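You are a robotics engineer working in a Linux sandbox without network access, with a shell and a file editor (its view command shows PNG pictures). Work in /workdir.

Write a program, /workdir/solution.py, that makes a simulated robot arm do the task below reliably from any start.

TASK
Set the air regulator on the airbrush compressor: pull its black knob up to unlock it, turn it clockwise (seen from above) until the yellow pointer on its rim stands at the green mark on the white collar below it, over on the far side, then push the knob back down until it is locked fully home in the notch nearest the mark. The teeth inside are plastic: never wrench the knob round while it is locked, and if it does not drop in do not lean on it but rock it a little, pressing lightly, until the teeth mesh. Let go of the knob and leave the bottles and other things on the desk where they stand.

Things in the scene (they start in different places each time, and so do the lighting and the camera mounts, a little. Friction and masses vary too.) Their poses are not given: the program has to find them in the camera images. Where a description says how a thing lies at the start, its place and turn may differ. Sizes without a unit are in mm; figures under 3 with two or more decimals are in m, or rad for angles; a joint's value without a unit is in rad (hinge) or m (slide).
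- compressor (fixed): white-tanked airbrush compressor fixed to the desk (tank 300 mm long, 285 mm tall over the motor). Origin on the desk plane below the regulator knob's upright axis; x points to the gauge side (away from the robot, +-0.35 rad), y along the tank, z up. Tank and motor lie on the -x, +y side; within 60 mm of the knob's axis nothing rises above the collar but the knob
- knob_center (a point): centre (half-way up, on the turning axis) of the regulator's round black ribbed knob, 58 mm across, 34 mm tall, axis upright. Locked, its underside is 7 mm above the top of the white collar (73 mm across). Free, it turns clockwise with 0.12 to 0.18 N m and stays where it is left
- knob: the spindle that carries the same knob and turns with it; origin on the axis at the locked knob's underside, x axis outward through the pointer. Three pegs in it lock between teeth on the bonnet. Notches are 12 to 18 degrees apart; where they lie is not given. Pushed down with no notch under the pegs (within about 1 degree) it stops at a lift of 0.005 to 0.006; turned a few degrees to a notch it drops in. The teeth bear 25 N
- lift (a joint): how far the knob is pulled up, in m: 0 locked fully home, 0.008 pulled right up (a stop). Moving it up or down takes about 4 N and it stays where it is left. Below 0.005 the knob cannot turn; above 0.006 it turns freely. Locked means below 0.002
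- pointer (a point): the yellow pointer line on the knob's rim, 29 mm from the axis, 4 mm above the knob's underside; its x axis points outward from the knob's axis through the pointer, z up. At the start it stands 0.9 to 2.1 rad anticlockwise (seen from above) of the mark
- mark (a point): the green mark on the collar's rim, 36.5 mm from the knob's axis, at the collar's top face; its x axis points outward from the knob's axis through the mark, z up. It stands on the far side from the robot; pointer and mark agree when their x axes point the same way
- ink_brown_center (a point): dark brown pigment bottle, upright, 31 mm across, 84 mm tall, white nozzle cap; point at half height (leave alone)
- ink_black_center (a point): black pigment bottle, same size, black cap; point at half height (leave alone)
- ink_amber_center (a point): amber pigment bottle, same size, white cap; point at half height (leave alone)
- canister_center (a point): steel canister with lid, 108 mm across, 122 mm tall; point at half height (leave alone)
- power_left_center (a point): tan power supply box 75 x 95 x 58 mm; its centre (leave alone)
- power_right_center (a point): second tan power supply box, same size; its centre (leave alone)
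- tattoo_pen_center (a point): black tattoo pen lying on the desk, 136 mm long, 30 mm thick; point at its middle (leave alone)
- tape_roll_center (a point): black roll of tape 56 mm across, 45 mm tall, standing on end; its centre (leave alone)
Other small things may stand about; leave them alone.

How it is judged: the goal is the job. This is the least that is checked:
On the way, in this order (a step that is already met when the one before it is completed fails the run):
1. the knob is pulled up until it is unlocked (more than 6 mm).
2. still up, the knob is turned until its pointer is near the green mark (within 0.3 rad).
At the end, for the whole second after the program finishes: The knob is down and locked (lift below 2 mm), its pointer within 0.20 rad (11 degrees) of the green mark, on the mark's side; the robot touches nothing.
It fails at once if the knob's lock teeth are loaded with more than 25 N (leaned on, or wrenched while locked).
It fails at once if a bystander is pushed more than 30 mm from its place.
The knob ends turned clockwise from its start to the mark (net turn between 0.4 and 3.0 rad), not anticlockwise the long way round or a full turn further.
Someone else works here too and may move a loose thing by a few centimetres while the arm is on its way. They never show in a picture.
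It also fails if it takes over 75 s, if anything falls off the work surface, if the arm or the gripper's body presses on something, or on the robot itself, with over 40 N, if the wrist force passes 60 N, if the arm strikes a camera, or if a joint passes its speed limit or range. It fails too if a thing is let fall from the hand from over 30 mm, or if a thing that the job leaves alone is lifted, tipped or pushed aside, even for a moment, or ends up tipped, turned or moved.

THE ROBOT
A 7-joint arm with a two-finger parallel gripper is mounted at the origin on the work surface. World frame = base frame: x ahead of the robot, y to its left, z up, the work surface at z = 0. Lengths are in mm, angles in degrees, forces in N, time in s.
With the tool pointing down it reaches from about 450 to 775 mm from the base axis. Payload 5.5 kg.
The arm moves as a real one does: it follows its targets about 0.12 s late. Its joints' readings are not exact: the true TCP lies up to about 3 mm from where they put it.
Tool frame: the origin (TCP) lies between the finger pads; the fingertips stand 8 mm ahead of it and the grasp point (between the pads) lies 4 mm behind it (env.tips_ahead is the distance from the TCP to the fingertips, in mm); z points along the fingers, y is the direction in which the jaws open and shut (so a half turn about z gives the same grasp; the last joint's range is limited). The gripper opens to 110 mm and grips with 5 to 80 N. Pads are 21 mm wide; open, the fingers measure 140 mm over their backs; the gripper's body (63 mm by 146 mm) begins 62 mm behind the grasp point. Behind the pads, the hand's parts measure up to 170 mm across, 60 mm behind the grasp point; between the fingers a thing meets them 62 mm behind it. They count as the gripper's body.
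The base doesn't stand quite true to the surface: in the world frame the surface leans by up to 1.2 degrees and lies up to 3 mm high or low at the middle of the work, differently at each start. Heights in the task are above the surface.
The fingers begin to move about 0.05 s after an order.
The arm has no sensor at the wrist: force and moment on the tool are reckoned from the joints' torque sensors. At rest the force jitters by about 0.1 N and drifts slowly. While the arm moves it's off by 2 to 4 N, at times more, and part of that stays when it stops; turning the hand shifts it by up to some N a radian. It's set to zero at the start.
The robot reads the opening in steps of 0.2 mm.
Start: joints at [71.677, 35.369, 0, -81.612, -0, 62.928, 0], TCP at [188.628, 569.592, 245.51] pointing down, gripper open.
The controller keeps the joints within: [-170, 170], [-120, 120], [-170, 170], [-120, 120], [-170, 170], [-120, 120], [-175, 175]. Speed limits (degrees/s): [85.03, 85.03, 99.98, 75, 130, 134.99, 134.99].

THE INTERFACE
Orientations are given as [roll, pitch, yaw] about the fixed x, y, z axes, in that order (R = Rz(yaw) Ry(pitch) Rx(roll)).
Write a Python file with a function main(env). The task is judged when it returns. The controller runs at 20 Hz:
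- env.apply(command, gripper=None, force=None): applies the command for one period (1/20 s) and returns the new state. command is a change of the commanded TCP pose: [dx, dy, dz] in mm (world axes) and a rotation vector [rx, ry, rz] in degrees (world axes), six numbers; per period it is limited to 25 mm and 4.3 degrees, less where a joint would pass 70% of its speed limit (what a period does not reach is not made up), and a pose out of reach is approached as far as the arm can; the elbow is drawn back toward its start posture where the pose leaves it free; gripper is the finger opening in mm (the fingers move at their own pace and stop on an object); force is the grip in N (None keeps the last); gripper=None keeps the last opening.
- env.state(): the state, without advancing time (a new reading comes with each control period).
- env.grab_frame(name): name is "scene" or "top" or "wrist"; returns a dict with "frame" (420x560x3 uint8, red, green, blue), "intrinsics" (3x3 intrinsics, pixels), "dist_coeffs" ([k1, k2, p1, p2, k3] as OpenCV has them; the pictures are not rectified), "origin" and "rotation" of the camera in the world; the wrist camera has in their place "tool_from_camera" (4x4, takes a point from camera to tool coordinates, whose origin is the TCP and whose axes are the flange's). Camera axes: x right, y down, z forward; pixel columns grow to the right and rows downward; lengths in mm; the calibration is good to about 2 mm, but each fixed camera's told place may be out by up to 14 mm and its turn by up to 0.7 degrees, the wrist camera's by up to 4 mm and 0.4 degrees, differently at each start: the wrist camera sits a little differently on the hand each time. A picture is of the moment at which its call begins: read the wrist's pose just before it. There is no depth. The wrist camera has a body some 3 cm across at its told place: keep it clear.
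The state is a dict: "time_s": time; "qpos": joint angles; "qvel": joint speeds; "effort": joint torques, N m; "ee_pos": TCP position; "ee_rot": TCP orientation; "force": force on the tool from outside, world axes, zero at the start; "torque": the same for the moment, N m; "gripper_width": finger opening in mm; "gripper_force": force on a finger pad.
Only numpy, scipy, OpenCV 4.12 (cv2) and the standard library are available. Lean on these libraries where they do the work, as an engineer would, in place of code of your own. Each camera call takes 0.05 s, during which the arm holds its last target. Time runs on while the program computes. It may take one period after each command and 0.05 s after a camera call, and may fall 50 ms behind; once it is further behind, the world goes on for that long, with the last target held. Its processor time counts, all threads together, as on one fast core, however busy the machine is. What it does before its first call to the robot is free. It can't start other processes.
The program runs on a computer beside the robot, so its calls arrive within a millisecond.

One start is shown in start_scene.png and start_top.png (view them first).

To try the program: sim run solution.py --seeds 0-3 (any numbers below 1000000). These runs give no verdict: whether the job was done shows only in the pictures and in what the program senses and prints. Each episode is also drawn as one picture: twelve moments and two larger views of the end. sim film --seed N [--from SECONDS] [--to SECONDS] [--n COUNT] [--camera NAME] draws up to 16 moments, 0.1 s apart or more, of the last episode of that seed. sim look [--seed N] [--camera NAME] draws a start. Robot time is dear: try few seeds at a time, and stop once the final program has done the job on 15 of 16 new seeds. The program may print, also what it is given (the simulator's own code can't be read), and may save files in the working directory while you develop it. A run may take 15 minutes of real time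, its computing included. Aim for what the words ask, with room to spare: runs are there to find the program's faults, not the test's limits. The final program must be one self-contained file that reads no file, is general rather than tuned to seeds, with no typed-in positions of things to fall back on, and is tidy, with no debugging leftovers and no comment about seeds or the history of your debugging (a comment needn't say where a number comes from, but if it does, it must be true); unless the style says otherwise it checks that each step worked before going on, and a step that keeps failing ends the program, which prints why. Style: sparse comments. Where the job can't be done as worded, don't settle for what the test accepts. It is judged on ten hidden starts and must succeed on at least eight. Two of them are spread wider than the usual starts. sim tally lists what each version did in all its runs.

View /workdir/start_scene.png

View /workdir/start_top.png

```bash
cd /workdir; ls -la; sim --help; sim run --help; sim look --help; sim film --help; python3 -V
```

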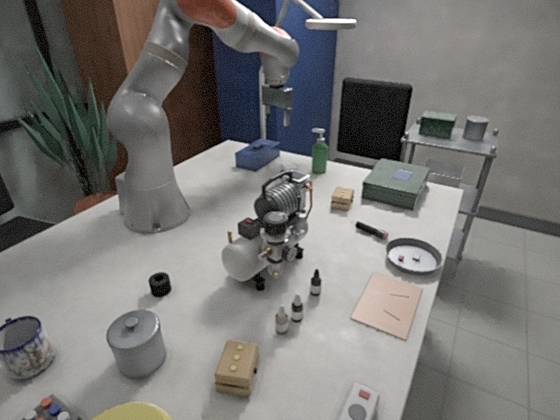

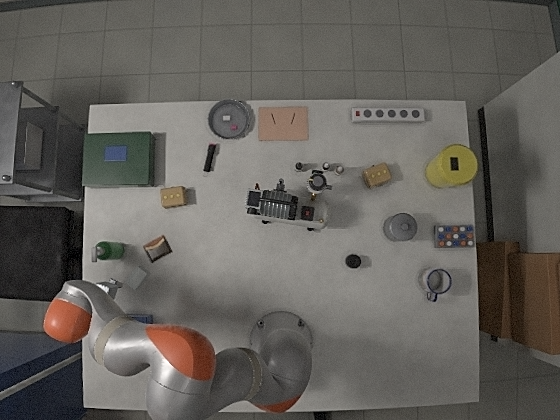

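```text
total 716
drwxr-xr-x  3 agent agent   4096 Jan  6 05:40 .
drwxr-xr-x 23 root  root    4096 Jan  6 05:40 ..
drwxr-xr-x  2 agent agent   4096 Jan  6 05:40 pics
-rw-r--r--  1 agent agent 360177 Jan  1  1970 start_scene.png
-rw-r--r--  1 agent agent 358674 Jan  1  1970 start_top.png
usage: sim [-h] {run,look,film,tally} ...

positional arguments:
  {run,look,film,tally}

options:
  -h, --help            show this help message and exit
usage: sim run [-h] [--seeds SEEDS] [--film] program

positional arguments:
  program

options:
  -h, --help     show this help message and exit
  --seeds SEEDS
  --film
usage: sim look [-h] [--seed SEED] [--camera CAMERA]

options:
  -h, --help       show this help message and exit
  --seed SEED
  --camera CAMERA
usage: sim film [-h] [--seed SEED] [--from START] [--to STOP] [--n N]
                [--camera CAMERA]

options:
  -h, --help       show this help message and exit
  --seed SEED
  --from START
  --to STOP
  --n N
  --camera CAMERA
Python 3.13.15
```

```bash
cd /workdir; mkdir -p d; cat > probe.py <<'E'
import numpy as np, cv2, pickle, time
def main(env):
    s=env.state(); print(s, env.tips_ahead)
    out={}
    for n in ("scene","top","wrist"):
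        f=env.grab_frame(n); out[n]=f
        print(n,{k:np.round(v,3).tolist() for k,v in f.items() if k!='frame'})
    pickle.dump(out,open('d/start_%d.pkl'%(time.time()*1000),'wb'))
E
sim run probe.py --seeds 0-5; ls d pics
```

```text
seed 0: ran (1.45 s)
  peaks (forces smoothed over 0.04 s; joint_speed as a share of its limit): {'wrist_N': 0.04, 'joint_speed': 0.0}
  printed:
    {'time_s': 0.0, 'qpos': array([ 7.16767279e+01,  3.53685276e+01,  5.59159827e-04, -8.16119738e+01,
            2.72539259e-06,  6.29272265e+01,  5.54984141e-04]), 'qvel': array([-0.04445359, -0.00957056, -0.03255668,  0.00371433,  0.02737507,
            0.04213315,  0.00547664]), 'effort': array([-2.76343503e-01, -6.05759089e+01, -6.34908203e-01,  2.45037643e+01,
           -6.50000472e-01,  5.06289824e-02,  2.33203342e-02]), 'ee_pos': array([188.62736096, 569.59758019, 245.51272206]), 'ee_rot': array([ 1.79999673e+02,  9.22721038e-02, -1.08323373e+02]), 'force': array([0., 0., 0.]), 'torque': array([-0.00292537, -0.00189223, -0.00440021]), 'gripper_force': 0.0, 'gripper_width': 110.594} 8.0
    scene {'intrinsics': [[353.579, 0.0, 278.985], [0.0, 353.579, 211.39], [0.0, 0.0, 1.0]], 'dist_coeffs': [-0.02, 0.0, 0.0, 0.0, 0.0], 'origin': [932.039, -753.602, 706.274], 'rotation': [-121.997, -0.275, 28.616]}
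    top {'intrinsics': [[409.274, 0.0, 276.358], [0.0, 409.274, 205.467], [0.0, 0.0, 1.0]], 'dist_coeffs': [-0.127, 0.0, 0.0, 0.0, 0.0], 'origin': [357.696, -4.504, 1590.897], 'rotation': [-173.291, 0.605, -90.746]}
    wrist {'intrinsics': [[295.031, 0.0, 282.154], [0.0, 295.031, 207.857], [0.0, 0.0, 1.0]], 'dist_coeffs': [-0.065, 0.0, 0.0, 0.0, 0.0], 'tool_from_camera': [[-0.001, 0.954, 0.3, -77.626], [-1.0, -0.001, 0.0, -17.162], [0.0, -0.3, 0.954, -128.716], [0.0, 0.0, 0.0, 1.0]]}
seed 1: ran (1.45 s)
  peaks (forces smoothed over 0.04 s; joint_speed as a share of its limit): {'wrist_N': 0.03, 'joint_speed': 0.0}
  printed:
    {'time_s': 0.0, 'qpos': array([ 7.16770801e+01,  3.53688562e+01,  6.59170464e-05, -8.16123273e+01,
            1.04310689e-04,  6.29281685e+01, -1.53166678e-04]), 'qvel': array([-0.03097212,  0.00437161,  0.04405999,  0.04975897,  0.0311044 ,
            0.0519348 ,  0.01505001]), 'effort': array([-9.70516107e-01, -5.99787099e+01, -9.50740761e-01,  2.48021671e+01,
           -6.67863648e-01,  2.81631455e-03,  2.30491185e-02]), 'ee_pos': array([188.62546963, 569.58977347, 245.50707244]), 'ee_rot': array([ 1.79999869e+02,  9.06480589e-02, -1.08322760e+02]), 'force': array([0., 0., 0.]), 'torque': array([ 0.00434218, -0.0099347 ,  0.00293928]), 'gripper_force': 0.0, 'gripper_width': 110.594} 8.0
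    scene {'intrinsics': [[353.579, 0.0, 278.985], [0.0, 353.579, 211.39], [0.0, 0.0, 1.0]], 'dist_coeffs': [-0.02, 0.0, 0.0, 0.0, 0.0], 'origin': [949.01, -764.044, 659.939], 'rotation': [-119.99, 0.287, 28.397]}
    top {'intrinsics': [[409.274, 0.0, 276.358], [0.0, 409.274, 205.467], [0.0, 0.0, 1.0]], 'dist_coeffs': [-0.127, 0.0, 0.0, 0.0, 0.0], 'origin': [356.324, 28.558, 1605.803], 'rotation': [-173.772, 0.457, -91.141]}
    wrist {'intrinsics': [[295.031, 0.0, 282.154], [0.0, 295.031, 207.857], [0.0, 0.0, 1.0]], 'dist_coeffs': [-0.065, 0.0, 0.0, 0.0, 0.0], 'tool_from_camera': [[-0.001, 0.954, 0.3, -77.626], [-1.0, -0.001, 0.0, -17.159], [0.0, -0.3, 0.954, -128.715], [0.0, 0.0, 0.0, 1.0]]}
seed 2: ran (1.45 s)
  peaks (forces smoothed over 0.04 s; joint_speed as a share of its limit): {'wrist_N': 0.03, 'joint_speed': 0.0}
  printed:
    {'time_s': 0.0, 'qpos': array([ 7.16775581e+01,  3.53688673e+01,  2.97172683e-04, -8.16120131e+01,
           -2.97495017e-04,  6.29284444e+01,  8.81162072e-05]), 'qvel': array([ 0.0248793 ,  0.01055759,  0.02817093, -0.02174146,  0.01414237,
            0.05310557,  0.00689962]), 'effort': array([-1.06950639e-01, -6.06991560e+01, -5.80283626e-01,  2.44441111e+01,
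           -6.32726998e-01,  6.45836503e-02, -4.04940561e-03]), 'ee_pos': array([188.62058617, 569.59260968, 245.50891052]), 'ee_rot': array([-1.79999907e+02,  9.06752214e-02, -1.08322153e+02]), 'force': array([0., 0., 0.]), 'torque': array([ 0.00109356,  0.00570518, -0.00310726]), 'gripper_force': 0.0, 'gripper_width': 110.594} 8.0
    scene {'intrinsics': [[353.579, 0.0, 278.985], [0.0, 353.579, 211.39], [0.0, 0.0, 1.0]], 'dist_coeffs': [-0.02, 0.0, 0.0, 0.0, 0.0], 'origin': [946.111, -742.599, 680.54], 'rotation': [-121.95, 0.538, 28.999]}
    top {'intrinsics': [[409.274, 0.0, 276.358], [0.0, 409.274, 205.467], [0.0, 0.0, 1.0]], 'dist_coeffs': [-0.127, 0.0, 0.0, 0.0, 0.0], 'origin': [342.498, 17.493, 1616.215], 'rotation': [-172.582, -0.315, -89.244]}
    wrist {'intrinsics': [[295.031, 0.0, 282.154], [0.0, 295.031, 207.857], [0.0, 0.0, 1.0]], 'dist_coeffs': [-0.065, 0.0, 0.0, 0.0, 0.0], 'tool_from_camera': [[-0.001, 0.954, 0.3, -77.625], [-1.0, -0.001, 0.0, -17.15], [0.0, -0.3, 0.954, -128.712], [0.0, 0.0, 0.0, 1.0]]}
seed 3: ran (1.45 s)
  peaks (forces smoothed over 0.04 s; joint_speed as a share of its limit): {'wrist_N': 0.03, 'joint_speed': 0.0}
  printed:
    {'time_s': 0.0, 'qpos': array([ 7.16772130e+01,  3.53688061e+01, -5.67617926e-05, -8.16120475e+01,
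            5.82706619e-04,  6.29279759e+01,  1.98805626e-04]), 'qvel': array([ 0.00804615,  0.01719798, -0.01826049, -0.02874768,  0.00144454,
           -0.01250289, -0.00511829]), 'effort': array([ 1.00694295e+00, -6.05954130e+01, -3.42078445e-02,  2.44571465e+01,
           -5.79939683e-01,  7.11382213e-02,  2.82279580e-02]), 'ee_pos': array([188.62435791, 569.59357311, 245.50934106]), 'ee_rot': array([ 1.79999513e+02,  9.11705189e-02, -1.08323297e+02]), 'force': array([0., 0., 0.]), 'torque': array([-0.00288991, -0.00401749, -0.00614344]), 'gripper_force': 0.0, 'gripper_width': 110.594} 8.0
    scene {'intrinsics': [[353.579, 0.0, 278.985], [0.0, 353.579, 211.39], [0.0, 0.0, 1.0]], 'dist_coeffs': [-0.02, 0.0, 0.0, 0.0, 0.0], 'origin': [936.607, -750.71, 693.702], 'rotation': [-123.169, -0.888, 29.366]}
    top {'intrinsics': [[409.274, 0.0, 276.358], [0.0, 409.274, 205.467], [0.0, 0.0, 1.0]], 'dist_coeffs': [-0.127, 0.0, 0.0, 0.0, 0.0], 'origin': [328.247, 14.336, 1610.738], 'rotation': [-173.253, 0.334, -88.642]}
    wrist {'intrinsics': [[295.031, 0.0, 282.154], [0.0, 295.031, 207.857], [0.0, 0.0, 1.0]], 'dist_coeffs': [-0.065, 0.0, 0.0, 0.0, 0.0], 'tool_from_camera': [[-0.001, 0.954, 0.3, -77.626], [-1.0, -0.001, 0.0, -17.158], [0.0, -0.3, 0.954, -128.716], [0.0, 0.0, 0.0, 1.0]]}
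seed 4: ran (1.45 s)
  peaks (forces smoothed over 0.04 s; joint_speed as a share of its limit): {'wrist_N': 0.04, 'joint_speed': 0.0}
  printed:
    {'time_s': 0.0, 'qpos': array([ 7.16771701e+01,  3.53688704e+01,  1.91343768e-04, -8.16117625e+01,
            1.77302603e-04,  6.29279553e+01, -5.79288982e-04]), 'qvel': array([-0.02243527, -0.03211559, -0.0042963 , -0.00031994,  0.00533516,
           -0.01592404,  0.00785112]), 'effort': array([-6.42164264e-01, -5.99991648e+01, -8.27600014e-01,  2.47909222e+01,
           -6.80182827e-01,  2.56161697e-02, -1.01988913e-02]), 'ee_pos': array([188.62485316, 569.59577258, 245.51044333]), 'ee_rot': array([ 1.79999732e+02,  9.14118306e-02, -1.08322175e+02]), 'force': array([0., 0., 0.]), 'torque': array([ 0.01141094, -0.00819581,  0.01225404]), 'gripper_force': 0.0, 'gripper_width': 110.594} 8.0
    scene {'intrinsics': [[353.579, 0.0, 278.985], [0.0, 353.579, 211.39], [0.0, 0.0, 1.0]], 'dist_coeffs': [-0.02, 0.0, 0.0, 0.0, 0.0], 'origin': [955.294, -721.596, 699.001], 'rotation': [-121.248, 1.526, 30.152]}
    top {'intrinsics': [[409.274, 0.0, 276.358], [0.0, 409.274, 205.467], [0.0, 0.0, 1.0]], 'dist_coeffs': [-0.127, 0.0, 0.0, 0.0, 0.0], 'origin': [351.305, 18.199, 1608.017], 'rotation': [-173.397, 0.494, -89.624]}
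    wrist {'intrinsics': [[295.031, 0.0, 282.154], [0.0, 295.031, 207.857], [0.0, 0.0, 1.0]], 'dist_coeffs': [-0.065, 0.0, 0.0, 0.0, 0.0], 'tool_from_camera': [[-0.001, 0.954, 0.3, -77.626], [-1.0, -0.001, 0.0, -17.16], [0.0, -0.3, 0.954, -128.715], [0.0, 0.0, 0.0, 1.0]]}
seed 5: ran (1.45 s)
  peaks (forces smoothed over 0.04 s; joint_speed as a share of its limit): {'wrist_N': 0.03, 'joint_speed': 0.0}
  printed:
    {'time_s': 0.0, 'qpos': array([ 7.16772430e+01,  3.53684955e+01,  1.08684284e-04, -8.16125901e+01,
            2.44281562e-04,  6.29275196e+01, -6.81757411e-04]), 'qvel': array([-0.02722287, -0.04111432,  0.01233114, -0.01320228,  0.02197472,
           -0.07736303, -0.03272905]), 'effort': array([-3.74521261e-01, -6.07899599e+01, -6.94435881e-01,  2.43762216e+01,
           -6.63569991e-01,  6.50456559e-02,  3.36856808e-02]), 'ee_pos': array([188.62343629, 569.59228493, 245.50921742]), 'ee_rot': array([ 1.79999720e+02,  9.13948482e-02, -1.08322098e+02]), 'force': array([0., 0., 0.]), 'torque': array([-0.00096435,  0.00258127,  0.00413781]), 'gripper_force': 0.0, 'gripper_width': 110.594} 8.0
    scene {'intrinsics': [[353.579, 0.0, 278.985], [0.0, 353.579, 211.39], [0.0, 0.0, 1.0]], 'dist_coeffs': [-0.02, 0.0, 0.0, 0.0, 0.0], 'origin': [942.185, -764.656, 680.429], 'rotation': [-120.996, -1.207, 28.691]}
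    top {'intrinsics': [[409.274, 0.0, 276.358], [0.0, 409.274, 205.467], [0.0, 0.0, 1.0]], 'dist_coeffs': [-0.127, 0.0, 0.0, 0.0, 0.0], 'origin': [344.438, 8.659, 1592.194], 'rotation': [-173.391, 0.232, -91.233]}
    wrist {'intrinsics': [[295.031, 0.0, 282.154], [0.0, 295.031, 207.857], [0.0, 0.0, 1.0]], 'dist_coeffs': [-0.065, 0.0, 0.0, 0.0, 0.0], 'tool_from_camera': [[-0.001, 0.954, 0.3, -77.625], [-1.0, -0.001, 0.0, -17.152], [0.0, -0.3, 0.954, -128.713], [0.0, 0.0, 0.0, 1.0]]}
6 run
d:
start_1799214031882.pkl
start_1799214031883.pkl
start_1799214031943.pkl
start_1799214032058.pkl
start_1799214034373.pkl
start_1799214034538.pkl

pics:
```

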